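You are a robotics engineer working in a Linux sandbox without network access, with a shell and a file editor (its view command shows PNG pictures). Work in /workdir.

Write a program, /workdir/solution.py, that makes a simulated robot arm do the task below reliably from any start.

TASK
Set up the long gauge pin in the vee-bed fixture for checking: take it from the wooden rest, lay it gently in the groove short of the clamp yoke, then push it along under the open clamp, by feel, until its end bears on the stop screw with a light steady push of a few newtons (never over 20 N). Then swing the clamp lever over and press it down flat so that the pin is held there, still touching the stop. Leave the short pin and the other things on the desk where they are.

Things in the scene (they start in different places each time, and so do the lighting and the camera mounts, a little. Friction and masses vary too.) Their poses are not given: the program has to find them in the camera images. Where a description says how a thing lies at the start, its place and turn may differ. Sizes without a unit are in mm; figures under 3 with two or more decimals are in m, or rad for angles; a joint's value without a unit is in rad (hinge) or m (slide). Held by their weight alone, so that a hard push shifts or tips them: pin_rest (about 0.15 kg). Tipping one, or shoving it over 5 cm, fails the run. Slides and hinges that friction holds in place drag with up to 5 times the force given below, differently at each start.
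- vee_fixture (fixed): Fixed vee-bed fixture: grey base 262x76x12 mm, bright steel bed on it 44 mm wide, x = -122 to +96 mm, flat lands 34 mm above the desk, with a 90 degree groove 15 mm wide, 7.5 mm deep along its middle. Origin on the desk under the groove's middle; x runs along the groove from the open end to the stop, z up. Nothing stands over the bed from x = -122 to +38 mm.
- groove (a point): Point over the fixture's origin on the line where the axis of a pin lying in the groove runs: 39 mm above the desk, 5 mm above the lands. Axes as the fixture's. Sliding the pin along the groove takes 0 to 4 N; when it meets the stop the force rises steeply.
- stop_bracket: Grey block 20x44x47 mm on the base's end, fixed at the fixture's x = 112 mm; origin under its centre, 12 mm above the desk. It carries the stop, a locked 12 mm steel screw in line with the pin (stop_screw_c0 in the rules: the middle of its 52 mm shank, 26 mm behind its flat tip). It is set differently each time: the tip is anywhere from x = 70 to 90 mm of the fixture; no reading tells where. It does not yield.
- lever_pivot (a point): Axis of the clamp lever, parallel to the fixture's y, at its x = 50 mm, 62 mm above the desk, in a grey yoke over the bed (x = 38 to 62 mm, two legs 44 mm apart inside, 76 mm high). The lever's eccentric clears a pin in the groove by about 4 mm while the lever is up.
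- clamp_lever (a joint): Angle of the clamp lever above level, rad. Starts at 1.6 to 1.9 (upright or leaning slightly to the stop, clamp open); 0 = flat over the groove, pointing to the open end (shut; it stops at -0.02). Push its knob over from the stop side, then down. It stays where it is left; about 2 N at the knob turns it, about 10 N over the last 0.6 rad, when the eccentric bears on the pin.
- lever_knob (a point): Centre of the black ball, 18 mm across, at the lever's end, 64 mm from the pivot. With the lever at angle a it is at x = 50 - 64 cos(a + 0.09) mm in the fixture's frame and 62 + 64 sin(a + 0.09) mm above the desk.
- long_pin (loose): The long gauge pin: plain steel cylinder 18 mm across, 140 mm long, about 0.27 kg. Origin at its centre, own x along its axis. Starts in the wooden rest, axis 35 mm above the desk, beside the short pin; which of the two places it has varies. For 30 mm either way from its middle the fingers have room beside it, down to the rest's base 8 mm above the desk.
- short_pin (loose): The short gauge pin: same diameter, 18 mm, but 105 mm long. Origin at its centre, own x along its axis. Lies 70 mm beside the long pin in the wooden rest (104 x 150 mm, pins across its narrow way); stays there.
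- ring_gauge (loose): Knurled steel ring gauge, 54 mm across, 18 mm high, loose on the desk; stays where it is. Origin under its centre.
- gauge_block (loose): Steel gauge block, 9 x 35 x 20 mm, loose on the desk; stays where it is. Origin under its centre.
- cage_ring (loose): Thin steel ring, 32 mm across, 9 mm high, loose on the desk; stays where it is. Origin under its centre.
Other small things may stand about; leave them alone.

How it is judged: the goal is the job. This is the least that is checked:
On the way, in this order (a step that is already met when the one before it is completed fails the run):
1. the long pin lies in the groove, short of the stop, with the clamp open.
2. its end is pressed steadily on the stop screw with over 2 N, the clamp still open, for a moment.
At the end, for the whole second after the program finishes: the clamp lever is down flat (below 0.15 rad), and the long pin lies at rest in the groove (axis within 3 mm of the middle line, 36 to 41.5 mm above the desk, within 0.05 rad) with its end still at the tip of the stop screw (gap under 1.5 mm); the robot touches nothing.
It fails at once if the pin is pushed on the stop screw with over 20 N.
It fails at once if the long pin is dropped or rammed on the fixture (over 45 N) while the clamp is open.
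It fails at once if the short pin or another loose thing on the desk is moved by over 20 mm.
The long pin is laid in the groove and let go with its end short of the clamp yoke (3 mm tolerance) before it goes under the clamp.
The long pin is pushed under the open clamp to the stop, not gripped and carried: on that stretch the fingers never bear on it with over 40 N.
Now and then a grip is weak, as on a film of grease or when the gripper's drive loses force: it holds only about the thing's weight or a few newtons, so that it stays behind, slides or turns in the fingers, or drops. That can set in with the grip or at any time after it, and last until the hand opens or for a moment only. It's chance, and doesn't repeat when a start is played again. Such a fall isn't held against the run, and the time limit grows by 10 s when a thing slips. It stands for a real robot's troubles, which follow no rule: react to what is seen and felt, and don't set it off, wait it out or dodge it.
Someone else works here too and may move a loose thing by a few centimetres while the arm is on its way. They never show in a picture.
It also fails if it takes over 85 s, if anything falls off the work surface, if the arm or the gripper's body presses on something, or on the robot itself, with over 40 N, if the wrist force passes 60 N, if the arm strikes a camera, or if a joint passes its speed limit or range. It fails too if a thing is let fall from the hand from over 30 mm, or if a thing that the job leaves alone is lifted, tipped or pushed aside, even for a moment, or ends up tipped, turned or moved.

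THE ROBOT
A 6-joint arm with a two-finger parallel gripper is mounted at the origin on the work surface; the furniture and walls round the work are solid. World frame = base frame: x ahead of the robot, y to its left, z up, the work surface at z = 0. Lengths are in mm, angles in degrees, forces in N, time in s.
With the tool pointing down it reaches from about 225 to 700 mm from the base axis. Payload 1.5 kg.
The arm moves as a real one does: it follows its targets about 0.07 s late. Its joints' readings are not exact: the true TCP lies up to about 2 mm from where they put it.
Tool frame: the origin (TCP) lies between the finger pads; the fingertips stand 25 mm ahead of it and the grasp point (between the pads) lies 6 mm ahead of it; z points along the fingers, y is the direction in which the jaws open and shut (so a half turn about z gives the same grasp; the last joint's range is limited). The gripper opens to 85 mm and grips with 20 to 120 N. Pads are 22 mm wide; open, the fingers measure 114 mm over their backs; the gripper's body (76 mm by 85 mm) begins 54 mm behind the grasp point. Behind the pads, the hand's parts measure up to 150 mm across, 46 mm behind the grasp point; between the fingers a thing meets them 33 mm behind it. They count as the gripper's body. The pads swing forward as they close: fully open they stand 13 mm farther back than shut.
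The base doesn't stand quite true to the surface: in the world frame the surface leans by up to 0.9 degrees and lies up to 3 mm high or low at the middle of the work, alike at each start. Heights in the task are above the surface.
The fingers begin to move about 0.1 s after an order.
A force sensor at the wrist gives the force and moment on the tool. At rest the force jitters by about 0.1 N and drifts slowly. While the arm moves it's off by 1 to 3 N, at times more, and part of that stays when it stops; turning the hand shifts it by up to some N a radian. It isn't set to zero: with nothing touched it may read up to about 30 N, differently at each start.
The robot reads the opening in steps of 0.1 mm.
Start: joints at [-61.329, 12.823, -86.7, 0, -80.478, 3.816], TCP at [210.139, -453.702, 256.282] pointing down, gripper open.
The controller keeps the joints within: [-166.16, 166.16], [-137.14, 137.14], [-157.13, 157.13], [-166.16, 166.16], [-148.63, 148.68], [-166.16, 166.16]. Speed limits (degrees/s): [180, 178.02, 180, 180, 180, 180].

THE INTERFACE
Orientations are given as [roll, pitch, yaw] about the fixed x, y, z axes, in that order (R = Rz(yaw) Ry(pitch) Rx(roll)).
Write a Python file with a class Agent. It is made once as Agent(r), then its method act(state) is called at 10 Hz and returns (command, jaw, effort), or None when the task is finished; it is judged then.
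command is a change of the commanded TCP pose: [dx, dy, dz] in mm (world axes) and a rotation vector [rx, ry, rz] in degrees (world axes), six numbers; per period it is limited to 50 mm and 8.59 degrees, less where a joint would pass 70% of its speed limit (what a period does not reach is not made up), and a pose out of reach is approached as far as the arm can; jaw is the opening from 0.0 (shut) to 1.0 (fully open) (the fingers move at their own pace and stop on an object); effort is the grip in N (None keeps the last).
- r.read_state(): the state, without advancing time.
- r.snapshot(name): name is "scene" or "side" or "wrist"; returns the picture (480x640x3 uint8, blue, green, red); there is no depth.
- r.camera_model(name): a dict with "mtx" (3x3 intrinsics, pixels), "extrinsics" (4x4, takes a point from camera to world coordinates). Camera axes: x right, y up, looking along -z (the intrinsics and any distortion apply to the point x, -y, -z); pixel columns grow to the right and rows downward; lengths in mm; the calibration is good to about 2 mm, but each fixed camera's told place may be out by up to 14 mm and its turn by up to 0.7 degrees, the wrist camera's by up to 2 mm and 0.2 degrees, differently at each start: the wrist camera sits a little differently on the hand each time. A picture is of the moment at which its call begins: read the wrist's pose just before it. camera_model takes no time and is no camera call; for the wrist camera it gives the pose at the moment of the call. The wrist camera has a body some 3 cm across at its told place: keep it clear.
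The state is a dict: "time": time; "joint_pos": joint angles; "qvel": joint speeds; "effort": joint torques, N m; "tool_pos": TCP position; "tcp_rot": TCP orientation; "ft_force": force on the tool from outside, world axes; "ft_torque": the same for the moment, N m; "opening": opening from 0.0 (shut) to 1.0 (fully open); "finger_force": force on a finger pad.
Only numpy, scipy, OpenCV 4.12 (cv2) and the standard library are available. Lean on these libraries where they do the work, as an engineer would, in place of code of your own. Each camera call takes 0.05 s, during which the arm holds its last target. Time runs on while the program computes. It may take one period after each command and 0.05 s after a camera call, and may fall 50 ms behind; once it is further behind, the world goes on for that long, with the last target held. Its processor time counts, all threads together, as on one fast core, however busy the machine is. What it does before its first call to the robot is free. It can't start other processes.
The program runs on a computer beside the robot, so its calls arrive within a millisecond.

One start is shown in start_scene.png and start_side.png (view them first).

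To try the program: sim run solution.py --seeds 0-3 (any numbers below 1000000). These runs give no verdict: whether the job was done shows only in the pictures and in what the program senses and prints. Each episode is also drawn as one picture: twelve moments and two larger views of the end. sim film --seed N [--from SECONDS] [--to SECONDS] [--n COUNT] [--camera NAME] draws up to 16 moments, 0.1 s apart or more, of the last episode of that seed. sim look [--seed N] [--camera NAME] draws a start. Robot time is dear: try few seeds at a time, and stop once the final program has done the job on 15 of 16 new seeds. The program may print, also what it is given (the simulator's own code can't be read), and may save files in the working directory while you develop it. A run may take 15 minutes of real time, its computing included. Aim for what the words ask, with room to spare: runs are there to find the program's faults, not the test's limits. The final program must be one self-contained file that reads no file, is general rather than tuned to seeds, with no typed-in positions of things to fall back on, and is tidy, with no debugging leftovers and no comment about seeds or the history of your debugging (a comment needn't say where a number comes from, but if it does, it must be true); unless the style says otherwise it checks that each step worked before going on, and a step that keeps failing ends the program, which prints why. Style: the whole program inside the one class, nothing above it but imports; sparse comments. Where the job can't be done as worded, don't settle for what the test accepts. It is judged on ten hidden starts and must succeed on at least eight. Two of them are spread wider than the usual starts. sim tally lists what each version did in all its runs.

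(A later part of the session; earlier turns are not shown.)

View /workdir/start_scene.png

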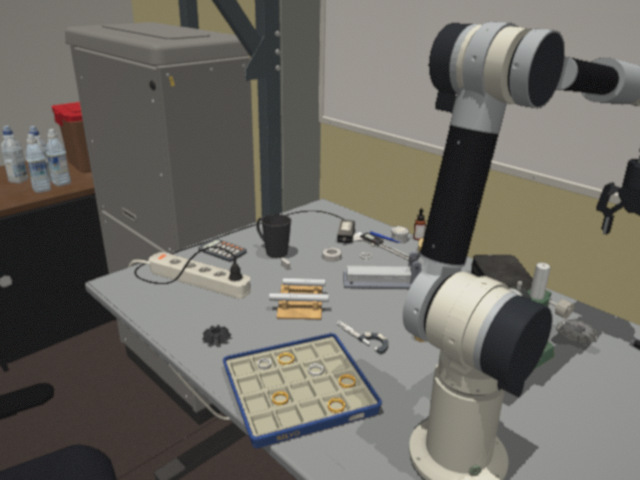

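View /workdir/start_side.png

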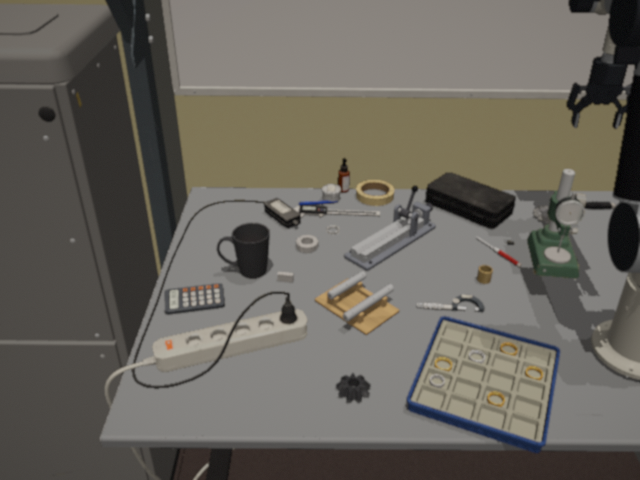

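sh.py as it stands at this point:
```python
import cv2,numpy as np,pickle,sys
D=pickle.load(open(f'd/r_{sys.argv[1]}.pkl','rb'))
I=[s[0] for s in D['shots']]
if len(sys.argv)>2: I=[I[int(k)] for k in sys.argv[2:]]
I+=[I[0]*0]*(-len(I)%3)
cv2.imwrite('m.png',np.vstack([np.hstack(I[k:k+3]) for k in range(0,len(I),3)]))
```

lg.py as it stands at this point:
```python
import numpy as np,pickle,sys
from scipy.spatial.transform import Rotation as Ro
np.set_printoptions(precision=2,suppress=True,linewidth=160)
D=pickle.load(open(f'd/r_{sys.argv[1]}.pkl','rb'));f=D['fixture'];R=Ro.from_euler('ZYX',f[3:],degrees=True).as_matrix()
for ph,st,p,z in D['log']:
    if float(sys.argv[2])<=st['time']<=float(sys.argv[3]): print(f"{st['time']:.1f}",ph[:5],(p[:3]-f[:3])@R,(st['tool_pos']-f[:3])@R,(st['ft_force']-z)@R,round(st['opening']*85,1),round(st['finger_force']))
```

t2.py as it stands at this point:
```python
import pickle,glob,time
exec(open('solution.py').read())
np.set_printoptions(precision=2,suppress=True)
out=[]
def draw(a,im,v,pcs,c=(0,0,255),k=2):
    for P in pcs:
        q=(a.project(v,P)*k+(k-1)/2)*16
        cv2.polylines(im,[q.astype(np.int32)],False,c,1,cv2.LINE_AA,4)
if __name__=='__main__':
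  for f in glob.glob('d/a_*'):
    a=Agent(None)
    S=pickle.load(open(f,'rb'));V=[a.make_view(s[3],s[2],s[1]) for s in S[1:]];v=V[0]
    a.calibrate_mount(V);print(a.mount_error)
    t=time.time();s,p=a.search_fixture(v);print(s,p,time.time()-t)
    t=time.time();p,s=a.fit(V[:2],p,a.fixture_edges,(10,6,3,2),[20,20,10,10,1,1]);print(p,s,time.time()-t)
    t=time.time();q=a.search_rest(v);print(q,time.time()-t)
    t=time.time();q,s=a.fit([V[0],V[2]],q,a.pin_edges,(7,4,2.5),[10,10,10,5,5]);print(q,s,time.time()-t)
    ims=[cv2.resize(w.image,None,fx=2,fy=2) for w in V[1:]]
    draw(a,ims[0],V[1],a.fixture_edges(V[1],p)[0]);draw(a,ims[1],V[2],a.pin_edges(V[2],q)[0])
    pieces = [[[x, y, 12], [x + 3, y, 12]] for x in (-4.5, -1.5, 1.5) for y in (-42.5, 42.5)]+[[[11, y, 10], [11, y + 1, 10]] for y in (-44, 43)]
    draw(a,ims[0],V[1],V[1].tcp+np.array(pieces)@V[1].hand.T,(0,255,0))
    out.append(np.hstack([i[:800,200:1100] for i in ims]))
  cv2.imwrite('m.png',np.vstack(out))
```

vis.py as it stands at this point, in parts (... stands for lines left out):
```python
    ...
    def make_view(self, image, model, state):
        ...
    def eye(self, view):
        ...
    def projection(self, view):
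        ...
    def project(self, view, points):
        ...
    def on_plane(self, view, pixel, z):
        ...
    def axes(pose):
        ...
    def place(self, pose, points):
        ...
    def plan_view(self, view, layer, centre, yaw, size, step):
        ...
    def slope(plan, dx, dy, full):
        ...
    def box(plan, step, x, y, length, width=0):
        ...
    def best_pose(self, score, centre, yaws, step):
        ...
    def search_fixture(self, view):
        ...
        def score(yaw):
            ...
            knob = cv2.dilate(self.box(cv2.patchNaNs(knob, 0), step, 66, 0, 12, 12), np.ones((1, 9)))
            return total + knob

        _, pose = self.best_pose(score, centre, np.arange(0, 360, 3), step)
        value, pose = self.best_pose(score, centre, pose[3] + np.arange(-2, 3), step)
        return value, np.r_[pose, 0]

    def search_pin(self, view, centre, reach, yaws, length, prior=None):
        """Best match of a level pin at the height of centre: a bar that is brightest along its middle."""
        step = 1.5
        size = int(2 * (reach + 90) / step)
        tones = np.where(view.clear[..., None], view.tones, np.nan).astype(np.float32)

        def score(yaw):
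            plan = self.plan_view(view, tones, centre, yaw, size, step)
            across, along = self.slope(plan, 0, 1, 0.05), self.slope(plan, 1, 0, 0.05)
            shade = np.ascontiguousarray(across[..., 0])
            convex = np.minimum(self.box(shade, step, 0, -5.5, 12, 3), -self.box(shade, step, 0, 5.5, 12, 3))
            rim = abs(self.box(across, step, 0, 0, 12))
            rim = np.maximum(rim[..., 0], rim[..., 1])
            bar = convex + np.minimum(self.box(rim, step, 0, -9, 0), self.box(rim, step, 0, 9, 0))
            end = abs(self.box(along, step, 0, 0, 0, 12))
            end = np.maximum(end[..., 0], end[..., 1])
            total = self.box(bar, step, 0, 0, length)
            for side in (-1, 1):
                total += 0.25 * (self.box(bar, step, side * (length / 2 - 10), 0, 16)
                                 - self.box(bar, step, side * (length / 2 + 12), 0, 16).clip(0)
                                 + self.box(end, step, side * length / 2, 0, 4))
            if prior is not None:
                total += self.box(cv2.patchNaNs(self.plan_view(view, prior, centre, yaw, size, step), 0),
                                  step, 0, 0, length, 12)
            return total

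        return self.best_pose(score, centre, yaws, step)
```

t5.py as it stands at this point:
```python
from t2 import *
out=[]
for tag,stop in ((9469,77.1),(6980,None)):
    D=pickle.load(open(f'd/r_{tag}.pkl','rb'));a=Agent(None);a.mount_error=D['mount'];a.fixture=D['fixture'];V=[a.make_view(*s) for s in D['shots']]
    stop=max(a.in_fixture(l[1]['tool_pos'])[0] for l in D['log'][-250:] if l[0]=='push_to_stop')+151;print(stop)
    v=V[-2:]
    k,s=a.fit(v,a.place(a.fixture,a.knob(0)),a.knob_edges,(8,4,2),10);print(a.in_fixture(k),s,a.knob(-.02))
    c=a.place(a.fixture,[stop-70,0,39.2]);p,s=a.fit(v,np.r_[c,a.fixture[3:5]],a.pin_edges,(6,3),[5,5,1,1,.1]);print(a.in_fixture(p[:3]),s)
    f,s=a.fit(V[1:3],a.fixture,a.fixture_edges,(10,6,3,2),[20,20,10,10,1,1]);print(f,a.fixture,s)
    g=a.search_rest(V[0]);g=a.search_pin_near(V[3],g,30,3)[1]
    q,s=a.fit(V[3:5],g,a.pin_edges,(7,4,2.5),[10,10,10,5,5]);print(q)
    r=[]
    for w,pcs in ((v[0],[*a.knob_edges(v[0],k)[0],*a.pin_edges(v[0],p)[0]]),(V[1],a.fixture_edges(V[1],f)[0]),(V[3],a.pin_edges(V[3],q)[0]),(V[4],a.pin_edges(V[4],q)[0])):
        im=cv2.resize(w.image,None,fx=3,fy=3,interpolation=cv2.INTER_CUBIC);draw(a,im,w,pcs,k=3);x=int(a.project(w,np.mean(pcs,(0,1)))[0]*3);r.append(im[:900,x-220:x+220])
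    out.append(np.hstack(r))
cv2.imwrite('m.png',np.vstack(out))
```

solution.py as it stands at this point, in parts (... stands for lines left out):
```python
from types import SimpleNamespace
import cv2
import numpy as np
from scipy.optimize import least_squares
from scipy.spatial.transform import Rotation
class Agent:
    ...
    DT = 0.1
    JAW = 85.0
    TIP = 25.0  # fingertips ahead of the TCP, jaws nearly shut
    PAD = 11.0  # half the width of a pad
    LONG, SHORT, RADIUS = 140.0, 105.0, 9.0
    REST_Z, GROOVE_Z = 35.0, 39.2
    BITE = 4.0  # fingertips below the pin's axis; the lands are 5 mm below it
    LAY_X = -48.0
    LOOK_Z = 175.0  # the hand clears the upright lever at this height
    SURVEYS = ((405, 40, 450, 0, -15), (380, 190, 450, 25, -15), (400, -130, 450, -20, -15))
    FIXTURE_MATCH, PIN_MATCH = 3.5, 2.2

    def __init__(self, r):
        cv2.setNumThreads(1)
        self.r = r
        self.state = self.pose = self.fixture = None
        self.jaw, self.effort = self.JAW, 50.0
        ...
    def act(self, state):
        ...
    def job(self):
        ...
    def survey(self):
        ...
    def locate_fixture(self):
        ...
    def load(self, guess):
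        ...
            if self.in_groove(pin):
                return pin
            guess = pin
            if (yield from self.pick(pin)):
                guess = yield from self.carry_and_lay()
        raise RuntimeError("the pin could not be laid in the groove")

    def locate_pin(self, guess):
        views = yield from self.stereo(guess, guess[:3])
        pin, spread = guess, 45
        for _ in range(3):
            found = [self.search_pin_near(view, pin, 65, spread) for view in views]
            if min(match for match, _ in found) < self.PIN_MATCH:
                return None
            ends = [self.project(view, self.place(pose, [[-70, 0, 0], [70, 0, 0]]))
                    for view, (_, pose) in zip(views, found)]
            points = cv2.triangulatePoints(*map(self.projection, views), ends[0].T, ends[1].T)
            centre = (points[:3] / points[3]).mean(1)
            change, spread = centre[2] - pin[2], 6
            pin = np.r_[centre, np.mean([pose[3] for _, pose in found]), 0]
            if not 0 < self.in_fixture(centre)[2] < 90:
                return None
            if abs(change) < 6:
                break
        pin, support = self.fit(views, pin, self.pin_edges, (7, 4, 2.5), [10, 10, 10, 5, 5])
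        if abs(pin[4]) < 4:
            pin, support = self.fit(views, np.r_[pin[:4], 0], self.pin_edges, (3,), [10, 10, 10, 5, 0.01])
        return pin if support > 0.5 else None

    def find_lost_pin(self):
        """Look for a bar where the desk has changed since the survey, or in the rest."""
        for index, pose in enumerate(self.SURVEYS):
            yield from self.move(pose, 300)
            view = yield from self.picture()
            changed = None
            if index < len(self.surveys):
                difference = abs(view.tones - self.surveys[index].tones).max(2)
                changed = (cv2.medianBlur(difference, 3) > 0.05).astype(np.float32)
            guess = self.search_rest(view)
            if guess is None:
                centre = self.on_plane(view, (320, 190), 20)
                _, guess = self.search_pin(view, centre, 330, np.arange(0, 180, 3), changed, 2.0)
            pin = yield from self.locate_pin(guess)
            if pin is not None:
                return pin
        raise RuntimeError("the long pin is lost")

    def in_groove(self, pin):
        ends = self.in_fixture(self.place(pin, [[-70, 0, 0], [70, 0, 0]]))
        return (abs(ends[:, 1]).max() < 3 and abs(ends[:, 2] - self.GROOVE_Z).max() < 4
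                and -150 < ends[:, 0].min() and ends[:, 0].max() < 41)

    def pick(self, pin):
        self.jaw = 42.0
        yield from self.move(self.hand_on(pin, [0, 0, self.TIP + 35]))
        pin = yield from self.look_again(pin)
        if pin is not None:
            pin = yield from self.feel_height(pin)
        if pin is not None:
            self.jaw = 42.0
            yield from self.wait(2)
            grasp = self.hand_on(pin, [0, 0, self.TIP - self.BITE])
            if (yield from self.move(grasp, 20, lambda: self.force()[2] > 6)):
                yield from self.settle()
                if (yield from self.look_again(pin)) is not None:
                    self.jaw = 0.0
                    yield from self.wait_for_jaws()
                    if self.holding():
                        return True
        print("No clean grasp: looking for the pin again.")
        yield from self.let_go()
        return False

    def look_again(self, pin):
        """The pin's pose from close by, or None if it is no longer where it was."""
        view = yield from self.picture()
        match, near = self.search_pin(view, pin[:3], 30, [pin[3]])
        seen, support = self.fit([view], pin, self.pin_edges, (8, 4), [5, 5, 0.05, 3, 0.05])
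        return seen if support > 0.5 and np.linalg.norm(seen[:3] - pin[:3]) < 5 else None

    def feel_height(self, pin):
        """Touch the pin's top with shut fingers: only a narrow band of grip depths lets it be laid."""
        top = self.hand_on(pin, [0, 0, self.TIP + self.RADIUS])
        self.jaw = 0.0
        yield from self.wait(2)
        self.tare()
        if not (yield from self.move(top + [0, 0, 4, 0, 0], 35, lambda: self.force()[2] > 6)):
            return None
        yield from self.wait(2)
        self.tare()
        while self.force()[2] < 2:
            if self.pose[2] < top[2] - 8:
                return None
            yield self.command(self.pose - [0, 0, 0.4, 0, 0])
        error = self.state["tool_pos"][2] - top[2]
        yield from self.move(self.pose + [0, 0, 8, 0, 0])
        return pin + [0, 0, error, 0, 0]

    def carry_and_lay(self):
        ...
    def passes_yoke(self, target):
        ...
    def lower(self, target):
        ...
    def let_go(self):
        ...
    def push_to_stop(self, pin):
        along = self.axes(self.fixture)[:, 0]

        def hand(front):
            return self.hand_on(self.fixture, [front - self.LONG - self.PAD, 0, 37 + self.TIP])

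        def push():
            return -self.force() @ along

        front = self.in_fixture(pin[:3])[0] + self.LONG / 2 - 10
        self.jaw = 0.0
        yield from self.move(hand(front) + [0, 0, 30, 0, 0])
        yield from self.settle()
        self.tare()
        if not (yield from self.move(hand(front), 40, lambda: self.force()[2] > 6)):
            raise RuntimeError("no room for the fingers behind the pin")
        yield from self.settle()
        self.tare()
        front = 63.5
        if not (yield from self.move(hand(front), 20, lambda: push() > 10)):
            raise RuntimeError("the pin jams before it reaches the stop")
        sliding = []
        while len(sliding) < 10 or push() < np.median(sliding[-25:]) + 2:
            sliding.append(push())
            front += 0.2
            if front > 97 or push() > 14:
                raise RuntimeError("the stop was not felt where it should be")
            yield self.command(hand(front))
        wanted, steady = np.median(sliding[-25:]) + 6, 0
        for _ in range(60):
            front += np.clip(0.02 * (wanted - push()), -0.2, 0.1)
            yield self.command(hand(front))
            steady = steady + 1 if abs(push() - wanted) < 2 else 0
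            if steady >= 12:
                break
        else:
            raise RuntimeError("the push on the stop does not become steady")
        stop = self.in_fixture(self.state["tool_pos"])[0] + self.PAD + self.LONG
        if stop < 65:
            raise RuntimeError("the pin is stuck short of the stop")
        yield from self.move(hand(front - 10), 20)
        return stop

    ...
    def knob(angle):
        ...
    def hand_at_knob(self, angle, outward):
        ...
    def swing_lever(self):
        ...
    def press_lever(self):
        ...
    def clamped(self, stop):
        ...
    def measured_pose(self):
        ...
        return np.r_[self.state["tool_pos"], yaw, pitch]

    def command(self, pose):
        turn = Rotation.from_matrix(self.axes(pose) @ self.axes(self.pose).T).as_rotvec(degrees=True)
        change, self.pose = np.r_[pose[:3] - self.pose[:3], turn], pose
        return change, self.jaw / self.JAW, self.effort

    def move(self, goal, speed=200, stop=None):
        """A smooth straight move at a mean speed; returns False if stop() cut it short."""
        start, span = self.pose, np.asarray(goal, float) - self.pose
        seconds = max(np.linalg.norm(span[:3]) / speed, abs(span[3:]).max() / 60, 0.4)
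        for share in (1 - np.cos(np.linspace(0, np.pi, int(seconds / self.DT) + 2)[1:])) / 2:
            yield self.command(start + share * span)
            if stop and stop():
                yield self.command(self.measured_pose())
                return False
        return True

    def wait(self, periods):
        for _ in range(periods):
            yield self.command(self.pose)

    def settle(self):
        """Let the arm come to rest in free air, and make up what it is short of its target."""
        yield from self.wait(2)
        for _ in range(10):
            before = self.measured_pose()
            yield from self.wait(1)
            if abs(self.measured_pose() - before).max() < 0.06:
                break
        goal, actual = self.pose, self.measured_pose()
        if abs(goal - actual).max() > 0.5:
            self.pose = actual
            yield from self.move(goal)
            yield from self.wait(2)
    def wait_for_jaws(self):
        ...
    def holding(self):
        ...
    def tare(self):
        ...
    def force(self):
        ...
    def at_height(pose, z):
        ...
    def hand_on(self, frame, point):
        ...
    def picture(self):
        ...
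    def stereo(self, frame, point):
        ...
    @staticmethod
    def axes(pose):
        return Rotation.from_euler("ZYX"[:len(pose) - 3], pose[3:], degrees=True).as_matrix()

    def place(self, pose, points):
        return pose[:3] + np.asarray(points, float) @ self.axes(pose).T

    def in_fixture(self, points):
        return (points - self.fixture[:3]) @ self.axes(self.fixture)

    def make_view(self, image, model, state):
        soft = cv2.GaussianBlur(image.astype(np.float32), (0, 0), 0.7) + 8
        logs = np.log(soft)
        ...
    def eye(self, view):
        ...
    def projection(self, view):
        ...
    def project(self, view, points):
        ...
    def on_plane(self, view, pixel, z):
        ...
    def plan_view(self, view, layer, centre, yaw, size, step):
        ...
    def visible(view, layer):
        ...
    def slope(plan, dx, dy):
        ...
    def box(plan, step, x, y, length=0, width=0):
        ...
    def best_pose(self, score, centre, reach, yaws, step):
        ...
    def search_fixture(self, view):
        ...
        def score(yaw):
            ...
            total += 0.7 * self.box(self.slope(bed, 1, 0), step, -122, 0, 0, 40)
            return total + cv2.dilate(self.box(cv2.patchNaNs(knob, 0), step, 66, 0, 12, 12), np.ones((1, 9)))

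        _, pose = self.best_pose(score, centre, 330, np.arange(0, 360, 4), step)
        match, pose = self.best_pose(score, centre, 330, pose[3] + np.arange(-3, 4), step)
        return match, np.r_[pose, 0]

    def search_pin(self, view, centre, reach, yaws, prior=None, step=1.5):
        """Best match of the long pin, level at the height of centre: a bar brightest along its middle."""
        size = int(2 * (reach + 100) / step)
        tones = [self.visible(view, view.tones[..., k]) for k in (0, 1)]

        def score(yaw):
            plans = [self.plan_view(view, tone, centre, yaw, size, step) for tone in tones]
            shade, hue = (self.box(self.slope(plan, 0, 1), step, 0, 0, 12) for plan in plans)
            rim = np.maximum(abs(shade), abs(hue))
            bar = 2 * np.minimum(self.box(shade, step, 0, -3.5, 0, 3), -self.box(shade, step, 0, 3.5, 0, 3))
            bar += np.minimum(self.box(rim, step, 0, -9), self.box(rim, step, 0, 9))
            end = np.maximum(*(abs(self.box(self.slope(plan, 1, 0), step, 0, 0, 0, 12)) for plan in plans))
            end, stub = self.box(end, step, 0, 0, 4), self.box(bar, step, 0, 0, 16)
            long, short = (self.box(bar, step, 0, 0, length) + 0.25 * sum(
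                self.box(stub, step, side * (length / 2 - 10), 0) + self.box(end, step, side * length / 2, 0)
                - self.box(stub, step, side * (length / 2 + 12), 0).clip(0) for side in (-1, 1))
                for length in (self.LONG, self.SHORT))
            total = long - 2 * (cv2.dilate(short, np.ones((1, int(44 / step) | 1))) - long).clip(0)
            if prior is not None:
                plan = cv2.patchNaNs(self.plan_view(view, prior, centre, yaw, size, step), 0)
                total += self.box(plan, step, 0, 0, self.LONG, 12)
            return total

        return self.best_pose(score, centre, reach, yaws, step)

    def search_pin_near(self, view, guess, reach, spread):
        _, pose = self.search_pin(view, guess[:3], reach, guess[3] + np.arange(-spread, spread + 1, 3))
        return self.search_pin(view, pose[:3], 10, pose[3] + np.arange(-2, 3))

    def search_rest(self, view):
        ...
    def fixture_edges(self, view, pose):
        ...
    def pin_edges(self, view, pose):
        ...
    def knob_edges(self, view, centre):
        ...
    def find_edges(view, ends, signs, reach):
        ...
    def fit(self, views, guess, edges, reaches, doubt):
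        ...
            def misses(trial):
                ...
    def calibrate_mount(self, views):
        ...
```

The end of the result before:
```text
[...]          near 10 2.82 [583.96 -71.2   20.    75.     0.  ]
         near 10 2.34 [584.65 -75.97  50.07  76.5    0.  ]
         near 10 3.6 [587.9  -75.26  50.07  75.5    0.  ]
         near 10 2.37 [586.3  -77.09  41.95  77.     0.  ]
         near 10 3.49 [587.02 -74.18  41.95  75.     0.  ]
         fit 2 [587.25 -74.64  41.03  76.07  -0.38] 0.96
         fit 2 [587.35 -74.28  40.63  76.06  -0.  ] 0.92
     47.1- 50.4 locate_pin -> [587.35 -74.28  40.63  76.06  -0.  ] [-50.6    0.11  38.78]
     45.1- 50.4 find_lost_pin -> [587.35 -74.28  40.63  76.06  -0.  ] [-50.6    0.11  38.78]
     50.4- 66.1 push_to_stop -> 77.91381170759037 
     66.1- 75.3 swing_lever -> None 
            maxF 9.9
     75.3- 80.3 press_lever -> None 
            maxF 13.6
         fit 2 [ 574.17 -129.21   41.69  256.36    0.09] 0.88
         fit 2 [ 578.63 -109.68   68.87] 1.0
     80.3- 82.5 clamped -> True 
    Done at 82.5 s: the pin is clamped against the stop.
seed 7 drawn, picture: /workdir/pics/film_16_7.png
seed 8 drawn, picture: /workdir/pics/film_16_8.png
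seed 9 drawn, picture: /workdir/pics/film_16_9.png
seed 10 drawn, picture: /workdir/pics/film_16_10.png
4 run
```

```bash
cd /workdir; python3 sh.py 7026 7 8 9 10 11 4; cp m.png m2.png; python3 sh.py 8434 7 8 9 13 14 15; python3 lg.py 8434 36 43 | awk 'NR%2==0'; python3 lg.py 9656 15.2 17
```

View /workdir/m2.png

View /workdir/m.png

```text
36.1 look_ [-131.68 -413.52   79.53] [-129.43 -415.     78.52] [-0.34 -0.23  2.9 ] 42.0 0
36.3 feel_ [-131.68 -413.52   79.53] [-130.46 -414.3    78.97] [ 0.31 -0.66  3.19] 42.0 0
36.6 feel_ [-131.62 -413.61   78.44] [-131.32 -413.92   79.54] [0. 0. 0.] 28.8 0
36.8 feel_ [-131.21 -414.19   70.98] [-133.24 -412.38   79.5 ] [0.54 1.1  0.56] 0.4 0
37.0 feel_ [-130.69 -414.92   61.67] [-132.38 -413.36   70.72] [-0.71 -0.08  0.05] 0.0 0
37.2 feel_ [-130.46 -415.24   57.53] [-130.92 -414.84   60.89] [ 0.44 -0.15 -0.02] 0.0 0
37.4 feel_ [-130.46 -415.24   57.53] [-130.66 -415.13   57.9 ] [-0.17  0.16 -0.15] 0.0 0
37.6 feel_ [-130.46 -415.24   56.73] [-130.66 -415.14   57.9 ] [ 0.14  0.05 -0.03] 0.0 0
37.8 feel_ [-130.46 -415.24   55.93] [-131.05 -414.79   57.36] [-0.34 -0.15 -0.2 ] 0.0 0
38.0 feel_ [-130.46 -415.24   55.13] [-130.66 -415.12   56.21] [-0.22 -0.08 -0.32] 0.0 0
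38.2 feel_ [-130.46 -415.24   54.33] [-130.71 -415.08   55.45] [ 0.66 -0.14  0.04] 0.0 0
38.4 feel_ [-130.45 -415.24   53.53] [-130.7  -415.07   54.65] [ 0.07 -0.04  0.04] 0.0 0
38.6 feel_ [-130.45 -415.24   52.73] [-130.71 -415.05   53.87] [ 0.25 -0.07  0.08] 0.0 0
38.8 feel_ [-130.45 -415.23   51.93] [-130.77 -415.15   53.04] [ 0.18 -0.15 -0.44] 0.0 0
39.0 feel_ [-130.45 -415.23   51.13] [-130.81 -415.22   52.23] [ 0.03 -0.15 -0.15] 0.0 0
39.2 feel_ [-130.45 -415.23   50.33] [-130.81 -415.2    51.44] [ 0.3  -0.05 -0.08] 0.0 0
39.4 feel_ [-130.45 -415.23   49.53] [-130.8  -415.21   50.63] [ 0.13 -0.15 -0.23] 0.0 0
39.6 feel_ [-130.45 -415.23   48.73] [-130.79 -415.2    49.83] [ 0.27 -0.01  0.12] 0.0 0
39.8 feel_ [-130.45 -415.23   47.93] [-130.79 -415.21   49.03] [ 0.22  0.07 -0.31] 0.0 0
40.0 feel_ [-130.45 -415.23   47.13] [-130.78 -415.2    48.23] [-0.01 -0.31 -0.27] 0.0 0
40.2 feel_ [-130.44 -415.23   46.33] [-130.78 -415.19   47.43] [0.2  0.22 0.4 ] 0.0 0
40.4 feel_ [-130.45 -415.23   49.09] [-130.78 -415.16   47.21] [ 1.55 -1.03 14.48] -0.0 7
40.6 feel_ [-130.46 -415.24   53.57] [-130.27 -415.65   47.92] [-0.86  0.32 -0.03] 0.0 0
40.8 pick [-130.46 -415.24   54.33] [-128.62 -417.14   51.73] [ 0.43 -0.24  0.45] 0.0 0
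41.0 pick [-130.46 -415.24   53.92] [-130.17 -415.8    53.93] [ 0.08 -0.11 -0.49] 13.2 0
41.2 pick [-130.45 -415.23   50.87] [-130.38 -415.61   54.16] [ 0.2  -0.09 -0.09] 41.6 0
41.4 pick [-130.44 -415.22   45.72] [-131.98 -414.18   52.42] [ 1.2  -0.21 -0.55] 42.0 0
41.6 pick [-130.44 -415.22   40.12] [-132.85 -413.37   46.96] [ 0.34  0.39 -0.4 ] 42.0 0
41.8 pick [-130.43 -415.21   35.85] [-131.25 -414.71   40.04] [ 1.03  0.23 -0.13] 42.0 0
42.0 pick [-131.2  -414.75   37.  ] [-131.2  -414.75   37.  ] [ 2.66 -8.24 54.49] 42.0 27
42.2 pick [-131.2  -414.75   37.  ] [-131.71 -414.2    37.25] [ 6.1  -1.1  32.26] 42.0 16
42.4 pick [-131.2  -414.75   37.  ] [-131.74 -414.17   37.25] [ 6.33 -0.9  32.61] 42.0 16
42.6 pick [-131.22 -414.77   50.82] [-131.61 -414.27   37.55] [ 1.45  5.59 11.39] 42.0 6
42.8 pick [-131.25 -414.8    73.18] [-127.92 -417.76   50.74] [ 0.01 -0.33 -0.56] 42.0 0
43.0 locat [-131.27 -414.82   86.11] [-129.83 -416.28   71.59] [-0.04 -0.2   0.35] 42.0 0
15.3 pick [-280.37 -153.78   54.13] [-279.82 -153.72   53.88] [-0.2  -0.08 -0.04] 28.8 0
15.4 pick [-280.37 -153.78   54.13] [-279.85 -153.67   54.01] [-0.01 -2.04  7.7 ] 15.8 51
15.5 carry [-280.37 -153.77   54.46] [-279.85 -153.65   54.  ] [-0.51 -2.24  8.01] 15.8 50
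15.6 carry [-280.37 -153.76   55.38] [-279.83 -153.68   53.95] [-1.01 -1.31  4.1 ] 15.8 50
15.7 carry [-280.38 -153.75   56.63] [-279.82 -153.7    53.89] [-1.05 -0.62  0.22] 16.8 23
15.8 carry [-280.38 -153.73   57.88] [-279.81 -153.7    53.89] [-0.97 -0.57 -0.15] 16.9 20
15.9 carry [-280.38 -153.72   58.79] [-279.76 -153.74   53.91] [-0.73  0.85 -1.03] 16.9 20
16.0 carry [-280.38 -153.71   59.13] [-279.23 -154.38   55.04] [ 0.24  0.9  -1.76] 16.9 20
16.1 carry [-280.38 -153.69   60.91] [-279.12 -154.49   56.66] [ 0.34  0.94 -1.05] 16.9 18
16.2 carry [-280.39 -153.63   65.78] [-278.89 -154.56   57.99] [-0.05  1.48  0.38] 16.9 15
16.3 carry [-279.04 -154.37   61.74] [-279.04 -154.37   61.74] [-0.81 -3.29 13.88] 14.5 18
16.4 carry [-279.04 -154.37   61.74] [-280.38 -153.29   66.9 ] [-0.38 -0.98 10.08] 0.6 5
16.5 carry [-279.04 -154.37   61.74] [-280.05 -153.     66.92] [-0.65 -0.5   8.04] 0.0 4
16.6 carry [-279.04 -154.37   61.74] [-279.99 -152.58   66.81] [-0.03 -0.53 -0.43] 13.2 0
16.7 carry [-279.04 -154.37   61.74] [-280.22 -152.27   66.83] [-0.29 -0.15  0.04] 28.1 0
16.8 carry [-279.04 -154.37   61.74] [-279.82 -152.81   65.34] [-0.44 -0.06  0.47] 41.6 0
16.9 carry [-279.04 -154.37   61.74] [-279.24 -153.59   63.64] [ 0.11 -0.2  -0.3 ] 42.0 0
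17.0 carry [-279.04 -154.32   65.56] [-279.01 -153.89   62.75] [-0.34 -0.19  0.26] 42.0 0
```

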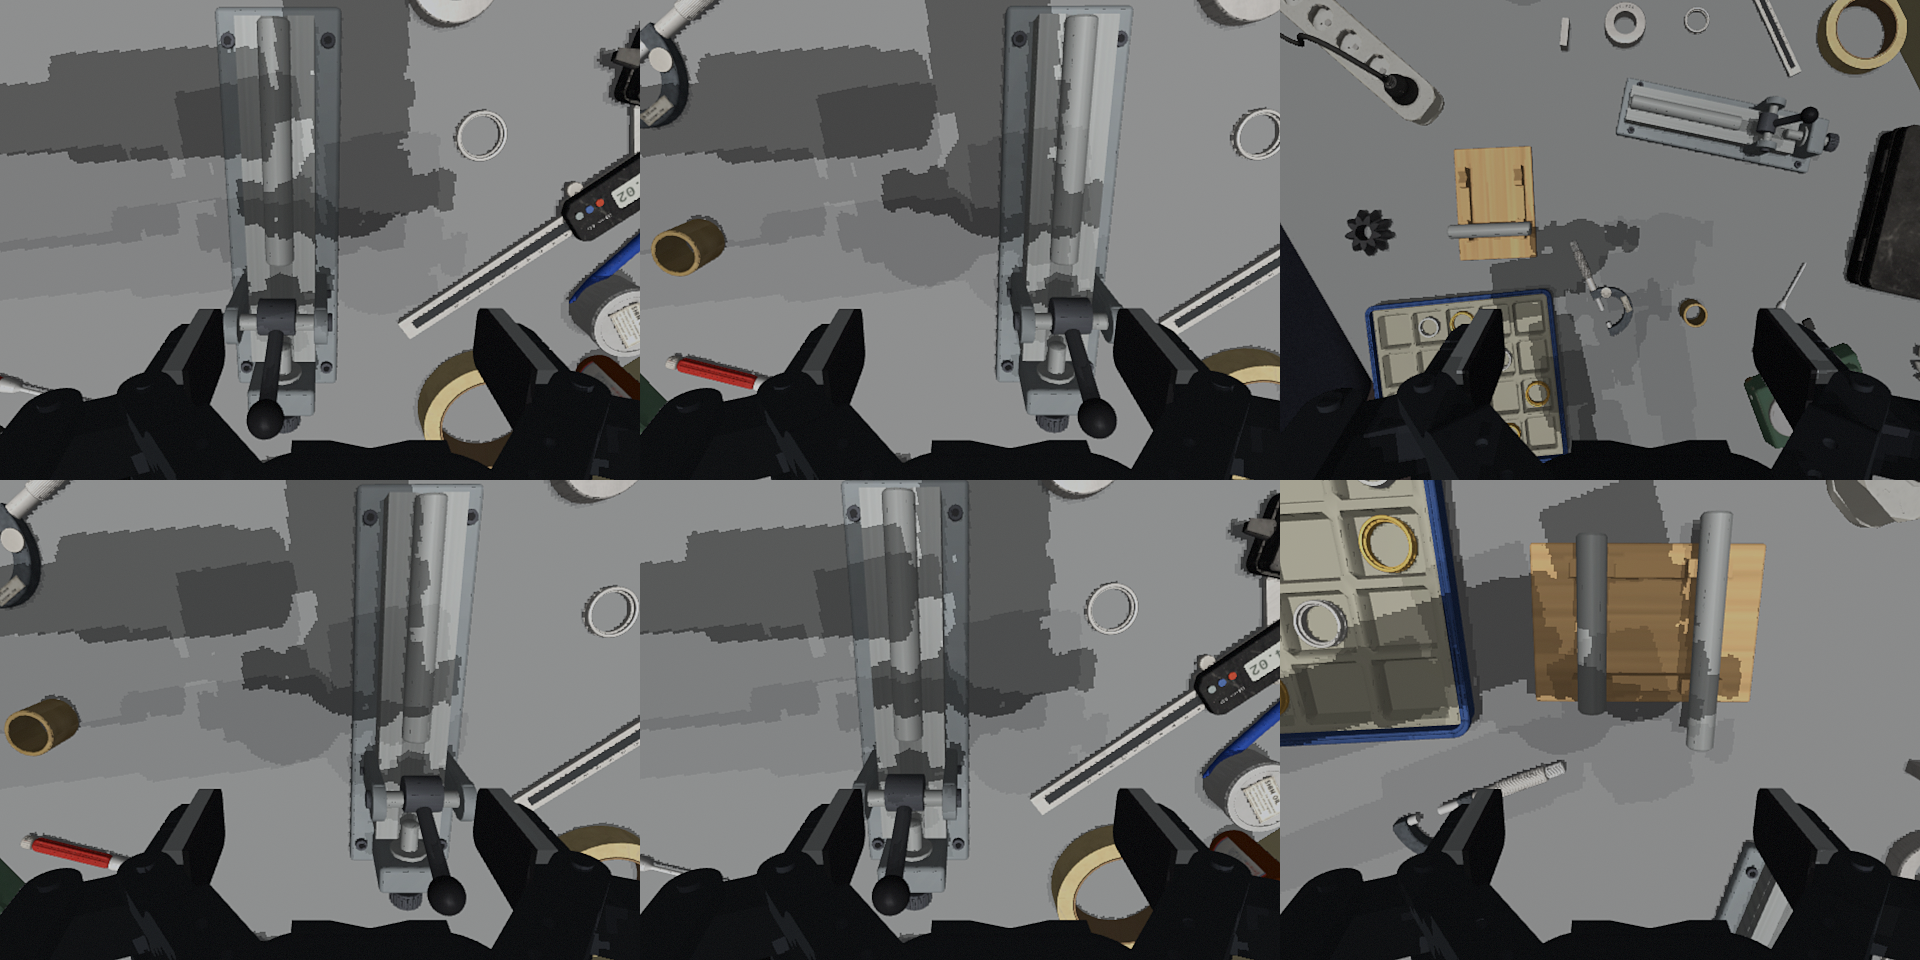

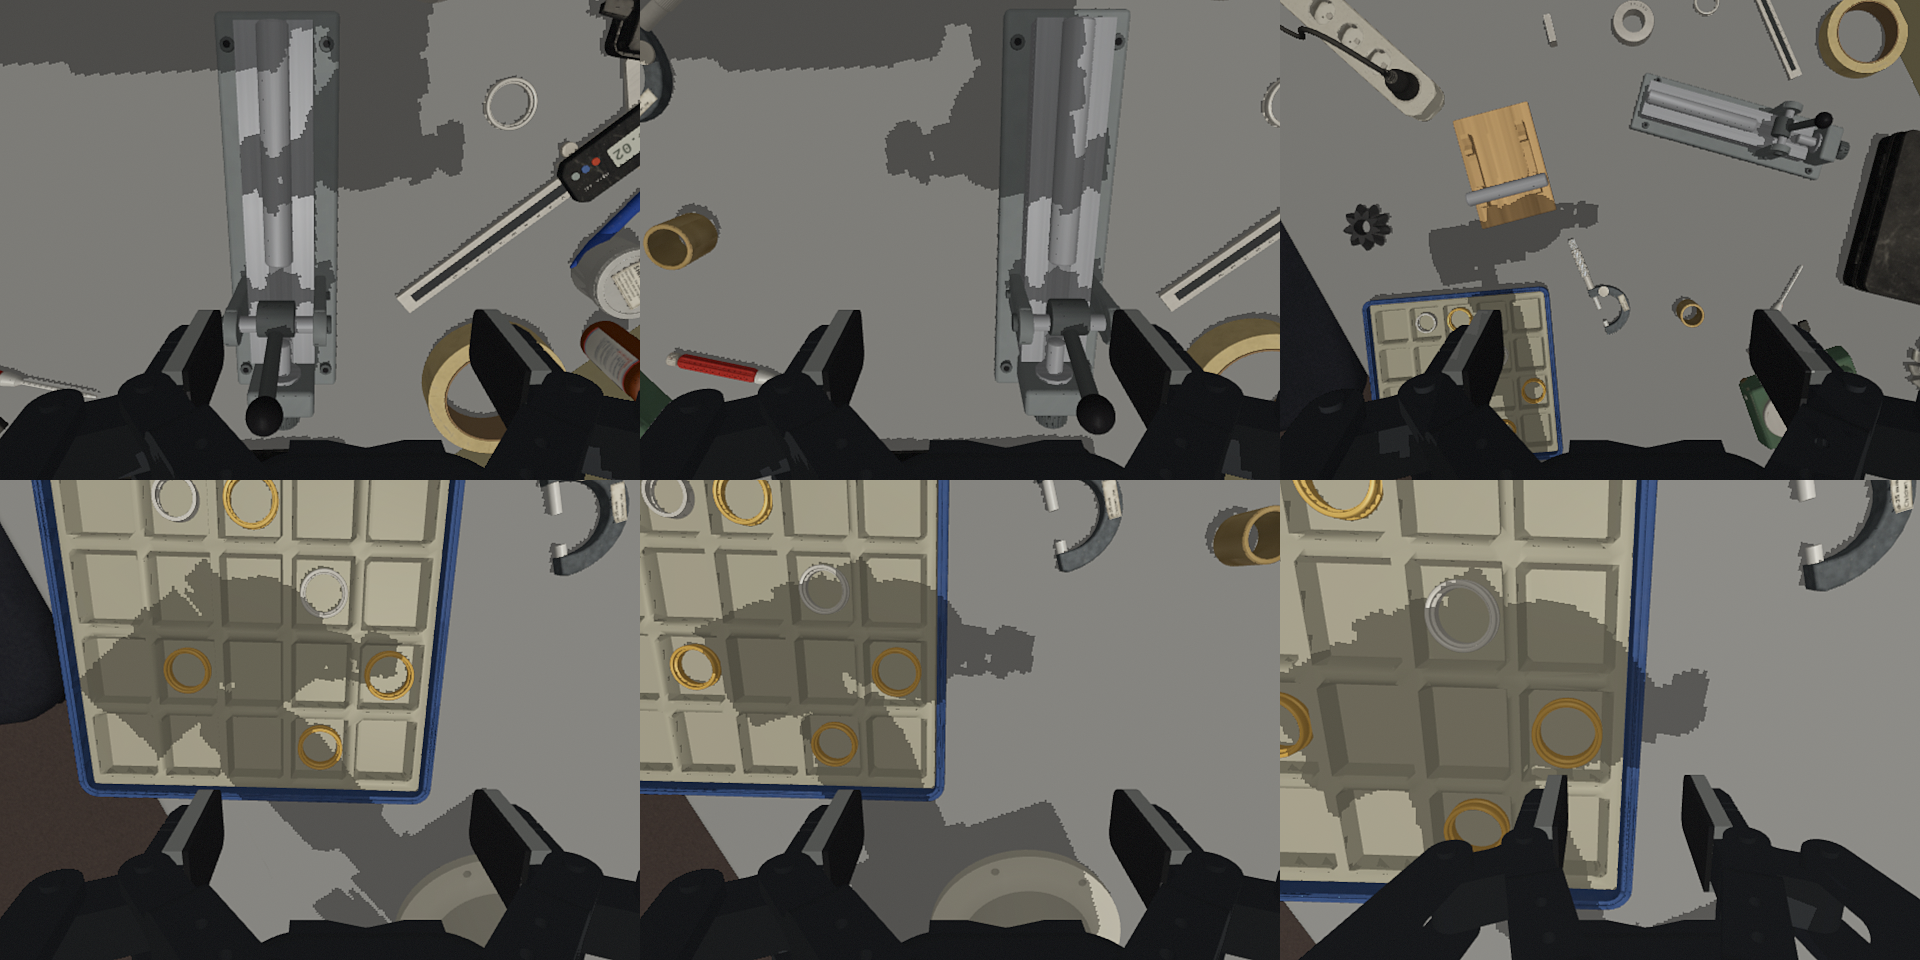

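```bash
cd /workdir; cat > st.py <<'E'
import numpy as np,pickle,sys,glob
from scipy.spatial.transform import Rotation as Ro
np.set_printoptions(precision=1,suppress=True,linewidth=200)
for t in sys.argv[1:]:
    D=pickle.load(open(f'd/r_{t}.pkl','rb'));f=D['fixture'];R=Ro.from_euler('ZYX',f[3:],degrees=True).as_matrix()
    L=D['log'];print(t,f,D['mount'])
    g=lambda n:[l for l in L if l[0]==n]
    F=lambda ls:np.array([(l[1]['ft_force']-l[3])@R for l in ls]);P=lambda ls:np.array([(l[1]['tool_pos']-f[:3])@R for l in ls])
    i=[k for k,l in enumerate(L) if l[0]=='lower']
    if i: ls=L[i[-1]-3:i[-1]+5];print(' lay z',P(ls)[:,2],'Fz',F(ls)[:,2],'Fy',F(ls)[:,1])
    if g('push_to_stop'): print(' push',-F(g('push_to_stop'))[-32:,0])
    if g('press_lever'): ls=g('press_lever');print(' press z',P(ls)[-20:-3,2],F(ls)[-20:-3,2]); print(' swing',np.linalg.norm(F(g('swing_lever')),axis=1)[-64::4])
E
python3 st.py 7026 9656 8767 8434
```

```text
7026 [ 574.8 -104.6    1.3  259.     0.1    0.6] [0.  1.  2.8]
 lay z [60.7 60.4 60.1 60.  59.9 59.9 59.8 59.8] Fz [0.2 0.2 0.1 2.  3.4 4.7 3.6 3.4] Fy [ 0.   0.1  0.1 -0.1 -0.8 -1.7  0.1  0.1]
9656 [ 566.6 -138.7    1.9  255.4    0.1    0.7] [0.6 1.1 2.7]
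 lay z [60.6 60.3 60.1 59.9 59.8 59.8 59.7 59.7] Fz [ 0.  -0.2  0.1  1.7  3.3  6.2  3.4  2.9] Fy [ 0.2  0.1  0.1 -1.3 -0.8 -2.2  0.4  0.3]
 push [ 1.1  1.1  1.1  1.   1.1  1.   1.3  1.   1.2  1.1  1.   2.3  3.2  4.1  4.9  5.8  5.8  5.9  5.8  5.8  5.8  5.7  5.7  5.8  5.9  5.8  5.8  5.9  5.9  4.7 -0.4 -0.1]
 press z [105.1 104.7 104.3 103.9 103.5 103.1 102.7 102.3 101.9 101.5 101.1 100.7 100.5 100.4 100.3 100.3 100.3] [ 6.1  5.6  5.6  5.4  5.6  5.6  5.6  5.3  5.3  5.8  5.8  5.6  8.   9.5 11.3 11.8 11.4]
 swing [0.8 1.1 3.5 4.6 3.8 5.1 6.5 6.3 4.6 4.1 4.4 4.9 6.3 6.5 7.7 8.3]
8767 [545.6 -48.9   0.6 279.4  -0.2   0.1] [ 0.2 -0.4  2.7]
 lay z [60.9 60.7 60.5 60.4 60.2 60.  59.6 59.4] Fz [0.1 0.5 1.5 2.2 3.4 4.6 3.  2.7] Fy [0.4 0.5 0.8 1.4 2.2 3.  0.  0.1]
 push [1.  1.2 0.9 0.8 0.9 1.2 1.3 1.3 1.2 1.1 1.1 1.2 2.4 3.2 4.  4.6 5.5 5.7 5.9 5.9 6.1 6.2 6.2 6.4 6.5 6.5 6.6 6.5 6.6 6.8 0.1 0.3]
 press z [106.2 105.4 105.  104.5 104.  103.5 103.  102.6 102.1 101.8 101.4 101.  100.9 100.7 100.7 100.6 100.7] [ 4.5  4.2  4.6  3.8  3.8  3.8  4.   3.1  3.4  3.7  3.   4.   6.3  8.4 10.  10.8  9.9]
 swing [0.4 0.1 2.1 2.1 2.  3.3 3.5 3.6 3.1 3.1 3.  3.5 4.6 4.9 4.9 5.8]
8434 [ 575.  -123.3    1.8  256.1    0.1   -0.1] [1.2 1.7 1.2]
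 lay z [60.3 60.1 59.8 59.8 59.7 59.7 59.4 59.4] Fz [ 0.1 -0.1  0.1  2.1  3.1  3.8  3.1  2.8] Fy [ 0.1  0.   0.1 -0.9 -1.4 -1.3  0.2  0.1]
 push [ 0.9  0.8  0.9  1.   0.8  0.9  0.9  1.1  1.1  0.9  1.1  0.8  1.8  1.8  2.1  4.9  5.3  5.6  5.6  5.6  5.8  5.8  5.9  5.9  5.8  5.9  6.1  6.2  6.1  6.  -0.4 -0.3]
 press z [105.2 104.8 104.4 104.  103.6 103.2 102.8 102.4 101.9 101.5 101.1 100.7 100.5 100.4 100.4 100.3 100.3] [ 6.2  6.2  6.3  6.4  6.6  6.4  6.1  5.6  5.2  5.4  5.6  5.3  7.9  9.3 10.8 11.3 10.7]
 swing [0.3 0.9 1.  4.5 5.1 5.5 6.4 5.3 5.5 4.2 4.7 4.9 6.6 6.7 8.1 9.9]
```

```bash
cd /workdir; python3 - <<'E'
s=open('solution.py').read()
def sub(a,b,new):
    global s
    i=s.index(a); j=s.index(b,i); s=s[:i]+new+s[j:]
def rep(a,b):
    global s
    assert a in s,a
    s=s.replace(a,b)
sub("    def locate_pin(","    def in_groove",'''    def locate_pin(self, guess):
        views = yield from self.stereo(guess, guess[:3])
        best = (0.7, None)
        for candidate in self.pin_candidates(views, guess):
            pin, support = self.fit(views, candidate, self.pin_edges, (8, 4, 2.5), [10, 10, 10, 5, 10])
            if support > best[0] and 3 < self.in_fixture(pin[:3])[2] < 90 and any(
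                    self.search_pin_near(view, pin, 4, 0)[0] > self.PIN_MATCH for view in views):
                best = (support, pin)
                if support > 0.85:
                    break
        pin = best[1]
        if pin is not None and abs(pin[4]) < 4:
            pin, _ = self.fit(views, np.r_[pin[:4], 0], self.pin_edges, (3,), [10, 10, 10, 5, 0.01])
        return pin

    def pin_candidates(self, views, guess):
        yield guess
        found = [self.search_pin_near(view, guess, 70, 45)[1] for view in views]
        pixels = [self.project(view, pose[:3]) for view, pose in zip(views, found)]
        point = cv2.triangulatePoints(*map(self.projection, views), *pixels).ravel()
        yield np.r_[point[:3] / point[3], (found[0][3] + found[1][3]) / 2, 0]
        for z in (9, 25, 41):
            for view in views:
                level = np.r_[self.on_plane(view, self.project(view, guess[:3]), z), guess[3:]]
                match, pose = self.search_pin_near(view, level, 70, 45)
                if match > self.PIN_MATCH:
                    yield pose

    def find_lost_pin(self):
        """Look in the rest, and for a bar elsewhere, above all where the desk has changed since the survey."""
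        tried = []
        for index in (0, 0, 1, 2):
            yield from self.move(self.SURVEYS[index], 300)
            view = yield from self.picture()
            prior = np.zeros(view.clear.shape, np.float32)
            if index < len(self.surveys):
                before, near = self.surveys[index].tones, np.ones((3, 3))
                change = np.maximum(view.tones - cv2.dilate(before, near), cv2.erode(before, near) - view.tones)
                prior += 2 * cv2.dilate((cv2.medianBlur(change.max(2), 3) > 0.04).astype(np.uint8), near)
            for pose in tried:
                cv2.line(prior, *self.project(view, self.ends(pose)).astype(int), -4, 12)
            guess = None if tried else self.search_rest(view)
            if guess is None:
                _, guess = self.search_pin(view, self.on_plane(view, (320, 190), 20), 400, np.arange(0, 180, 3), prior)
            tried.append(guess)
            if 270 < np.hypot(*guess[:2]) < 700:
                pin = yield from self.locate_pin(guess)
                if pin is not None:
                    return pin
        raise RuntimeError("the long pin is lost")

''')
rep("self.in_fixture(self.place(pin, [[-70, 0, 0], [70, 0, 0]]))","self.in_fixture(self.ends(pin))")
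rep('''    def in_fixture(''','''    def ends(self, pin):
        return self.place(pin, [[-self.LONG / 2, 0, 0], [self.LONG / 2, 0, 0]])

    def in_fixture(''')
rep("        match, near = self.search_pin(view, pin[:3], 30, [pin[3]])\n","")
rep("return seen if support > 0.5 and","return seen if support > 0.6 and")
rep("prior=None, step=1.5):","prior=None):")
rep("        size = int(2 * (reach + 100) / step)\n","        step = 1.5\n        size = int(2 * (reach + 100) / step)\n")
rep('''            if prior is not None:
''','''            tint = abs(self.box(cv2.patchNaNs(plans[1], 0), step, 0, 0, self.LONG, 9))
            total -= 8 * (tint - 0.15).clip(0)
            if prior is not None:
''')
rep("return self.search_pin(view, pose[:3], 10, pose[3] + np.arange(-2, 3))","return self.search_pin(view, pose[:3], 5, pose[3] + np.arange(-3, 4))")
rep("PIN_MATCH = 3.5, 2.2","PIN_MATCH = 3.5, 2.3")
sub("    def move(self","    def wait(self",'''    def move(self, goal, speed=200, stop=None):
        """A smooth straight move at a mean speed; returns False if stop() cut it short."""
        start, span = self.pose, np.asarray(goal, float) - self.pose
        seconds = max(np.linalg.norm(span[:3]) / speed, abs(span[3:]).max() / 60, 0.4)
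        for share in (1 - np.cos(np.linspace(0, np.pi, int(seconds / self.DT) + 2)[1:])) / 2:
            yield self.command(start + share * span)
            if stop and stop():
                return False
        return True

    def guarded(self, goal, speed, limit=5):
        """Move at an even pace; on meeting resistance, back off and return False."""
        span = goal - self.pose
        distance = max(np.linalg.norm(span[:3]), 1e-3)
        heading = span[:3] / distance
        for pose in np.linspace(self.pose, goal, int(distance / speed / self.DT) + 2)[1:]:
            yield self.command(pose)
            if -self.force() @ heading > limit:
                yield self.command(self.measured_pose() - np.r_[4 * heading, 0, 0])
                return False
        return True

''')
rep("self.move(grasp, 20, lambda: self.force()[2] > 6)","self.guarded(grasp, 12)")
rep("self.move(top + [0, 0, 4, 0, 0], 35, lambda: self.force()[2] > 6)","self.guarded(top + [0, 0, 4, 0, 0], 25)")
rep("self.TIP + 35]))","self.TIP + 30]))")
sub("        front = self.in_fixture(pin[:3])[0]","        stop = self.in_fixture(self.state",'''        front = self.in_fixture(pin[:3])[0] + self.LONG / 2 - 10
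        self.jaw = 0.0
        yield from self.move(hand(front) + [0, 0, 18, 0, 0])
        yield from self.wait(3)
        self.tare()
        if not (yield from self.guarded(hand(front), 20)):
            raise RuntimeError("no room for the fingers behind the pin")
        yield from self.settle()
        self.tare()
        front = 64.0
        if not ((yield from self.guarded(hand(front - 6), 25, 9)) and (yield from self.guarded(hand(front), 8, 9))):
            raise RuntimeError("the pin jams before it reaches the stop")
        sliding, steady = [push()], 0
        for _ in range(220):
            extra = push() - np.median(sliding[-20:])
            if extra < 1.5:
                sliding.append(push())
            steady = steady + 1 if abs(extra - self.PUSH) < 1.7 else 0
            if steady >= 12 or front > 97:
                break
            front += np.clip(0.04 * (self.PUSH - extra), -0.3, 0.25)
            yield self.command(hand(front))
        if steady < 12:
            raise RuntimeError("no steady push on the stop was felt")
''')
rep("    LAY_X = -48.0\n","    LAY_X = -48.0\n    PUSH = 6.0  # on the stop, over the sliding friction\n")
open('solution.py','w').write(s)
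E
cat > t7.py <<'E'
from t2 import *
import sys
class A(Agent):
    def fit(s,*a):
        r=super().fit(*a);print('     fit',r[0],round(r[1],2));return r
    def search_pin_near(s,*a):
        r=super().search_pin_near(*a);print('     near',a[2],round(r[0],2),r[1]);return r
def run(g):
    try: next(g)
    except StopIteration as e: return e.value
def st(*_):
    return W
    yield
for tag,i,g in ((7026,7,None),(8434,7,None),(7026,1,None),(8434,1,None),(8434,13,[240,110,20,6,0]),(7026,3,[425,211,33,93,0]),(7026,3,[470,200,33,80,0]),(7026,10,[588,-61,20,78,0])):
    D=pickle.load(open(f'd/r_{tag}.pkl','rb'));a=A(None);V=[a.make_view(*s) for s in D['shots']];a.fixture=D['fixture'];a.mount_error=D['mount'];a.stereo=st
    W=V[i:i+2];g=np.r_[a.place(a.fixture,[-48,0,39.2]),a.fixture[3]-180,0] if g is None else np.array(g,float)
    t=time.time();print(tag,i,run(a.locate_pin(g)),time.time()-t)
    if i==7:
        view=V[9];before, near = V[0].tones, np.ones((3, 3))
        change = np.maximum(view.tones - cv2.dilate(before, near), cv2.erode(before, near) - view.tones)
        prior = 2 * cv2.dilate((cv2.medianBlur(change.max(2), 3) > 0.04).astype(np.uint8), near).astype(np.float32)
        t=time.time();print(a.search_pin(view, a.on_plane(view, (320, 190), 20), 400, np.arange(0, 180, 3), prior),time.time()-t)
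        cv2.imwrite(f'p{tag}.png',prior*100)
E
python3 t7.py
```

```text
     fit [583.88 -56.49  40.39  78.94   0.01] 0.88
     near 4 3.0 [583.88 -56.49  40.39  78.94   0.  ]
     fit [583.95 -56.1   40.35  78.96  -0.  ] 0.94
7026 7 [583.95 -56.1   40.35  78.96  -0.  ] 0.3588724136352539
(5.1902570724487305, array([588.78, -61.77,  20.  ,  78.  ,   0.  ])) 4.050039291381836
     fit [587.32 -74.27  40.54  76.09  -0.56] 1.0
     near 4 3.28 [587.32 -74.27  40.54  76.09   0.  ]
     fit [587.34 -74.18  40.53  76.04  -0.  ] 1.0
8434 7 [587.34 -74.18  40.53  76.04  -0.  ] 0.33448362350463867
(5.118906021118164, array([269.92, 116.14,  20.  ,   6.  ,   0.  ])) 3.9077460765838623
     fit [584.49 -55.64  41.65  77.12   7.75] 0.54
     near 70 2.2 [550.04 -57.04  40.62  79.01   0.  ]
     near 70 1.86 [592.34 -98.9   40.62  80.01   0.  ]
     fit [ 574.26 -103.3   -79.71   80.67    4.36] 0.33
     near 70 2.14 [552.04 -65.85   9.    79.01   0.  ]
     near 70 1.59 [590.39 -99.     9.    79.01   0.  ]
     near 70 2.56 [549.98 -62.74  25.    79.01   0.  ]
     fit [550.57 -63.2   33.59  78.92  -2.93] 0.63
     near 70 1.66 [610.67 -74.39  25.    79.01   0.  ]
     near 70 2.21 [549.96 -56.96  41.    79.01   0.  ]
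     near 70 1.87 [592.39 -98.85  41.    80.01   0.  ]
7026 1 None 3.4423279762268066
     fit [586.51 -73.63  41.15  76.08   9.72] 0.44
     near 70 1.67 [551.7  -80.49  41.04  76.07   0.  ]
     near 70 1.31 [ 591.01 -117.35   41.04   79.07    0.  ]
     fit [ 570.16 -150.49 -161.5    76.27   -1.28] 0.54
     near 70 1.7 [558.91 -79.56   9.    76.07   0.  ]
     near 70 1.61 [613.52 -91.47   9.    77.07   0.  ]
     near 70 1.7 [554.4  -80.58  25.    76.07   0.  ]
     near 70 1.39 [565.16 -94.01  25.    76.07   0.  ]
     near 70 1.67 [551.71 -80.49  41.    76.07   0.  ]
     near 70 1.31 [ 591.01 -117.36   41.     79.07    0.  ]
8434 1 None 3.0356380939483643
     fit [238.83 107.52  22.09   5.98   0.85] 0.48
     near 70 2.43 [208.67 106.71  20.     7.     0.  ]
     near 70 2.91 [210.32 105.37  20.     6.     0.  ]
     fit [208.49 104.28  22.09   6.29  -0.32] 0.56
     near 70 2.76 [204.76 103.52   9.     6.     0.  ]
     fit [205.39 103.99  22.37   6.31  -0.33] 0.58
     near 70 3.05 [207.53 105.9    9.     6.     0.  ]
     fit [198.91 104.82  -4.71   6.21   0.19] 0.69
     near 70 2.44 [213.57 108.51  25.     7.     0.  ]
     fit [213.69 107.44  30.89   9.69 -10.99] 0.6
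     near 70 2.73 [206.44 104.59  25.     6.     0.  ]
     fit [205.36 104.01  22.47   6.28  -0.29] 0.58
     near 70 2.23 [223.86 113.65  41.     7.     0.  ]
     near 70 2.58 [212.8  104.08  41.     5.     0.  ]
     fit [212.97 104.21  49.74   5.9   -9.43] 0.42
8434 13 None 3.7809102535247803
     fit [429.8  209.72  33.28  92.93   0.2 ] 0.9
     near 4 0.68 [431.15 211.22  33.28  89.93   0.  ]
     near 4 0.98 [426.34 214.04  33.28  95.93   0.  ]
     near 70 0.77 [423.38 212.31  33.    97.     0.  ]
     near 70 1.47 [429.5  239.47  33.    89.     0.  ]
     fit [432.04 219.71  61.66  90.26  -7.93] 0.44
     near 70 0.75 [425.04 161.27   9.    99.     0.  ]
     near 70 1.32 [419.65 144.36   9.    80.     0.  ]
     near 70 0.82 [431.4 160.5  25.   99.    0. ]
     near 70 1.35 [429.21 237.8   25.    89.     0.  ]
     near 70 0.91 [427.59 215.83  41.    96.     0.  ]
     near 70 1.44 [429.79 239.65  41.    89.     0.  ]
7026 3 None 3.5735702514648438
     fit [472.24 206.43  36.51  79.12   3.82] 0.18
     near 70 2.54 [500.45 187.56  33.    92.     0.  ]
     near 70 3.15 [503.35 189.16  33.    93.     0.  ]
     fit [501.17 187.72  32.78  93.09  -0.36] 0.94
     near 4 2.49 [499.76 186.15  32.78  93.09   0.  ]
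     fit [501.17 187.71  32.92  93.05  -0.  ] 0.96
7026 3 [501.17 187.71  32.92  93.05  -0.  ] 1.4688036441802979
     fit [588.01 -60.48  21.4   76.97   7.59] 0.54
     near 70 2.85 [589.42 -61.3   20.    79.     0.  ]
     near 70 1.64 [574.23 -90.71  20.    80.     0.  ]
     fit [584.45 -67.95  67.3   80.87  -5.8 ] 0.48
     near 70 2.63 [594.01 -52.69   9.    79.     0.  ]
     fit [596.85 -51.97  -4.87  78.81   1.16] 0.71
     near 70 1.67 [580.06 -49.73   9.    79.     0.  ]
     near 70 3.0 [588.96 -57.62  25.    79.     0.  ]
     fit [588.07 -55.31  24.2   78.89   0.05] 0.71
     near 4 2.94 [589.83 -54.13  24.2   78.89   0.  ]
     near 70 1.92 [575.49 -85.87  25.    80.     0.  ]
     near 70 2.71 [585.37 -56.71  41.    78.     0.  ]
     fit [583.83 -56.54  39.71  78.99  -0.35] 0.96
     near 4 2.76 [584.99 -58.29  39.71  77.99   0.  ]
     fit [583.91 -56.29  39.41  78.99  -0.  ] 0.92
7026 10 [583.91 -56.29  39.41  78.99  -0.  ] 4.245485067367554
[ WARN:0@5.794] global loadsave.cpp:1063 imwrite_ Unsupported depth image for selected encoder is fallbacked to CV_8U.
```

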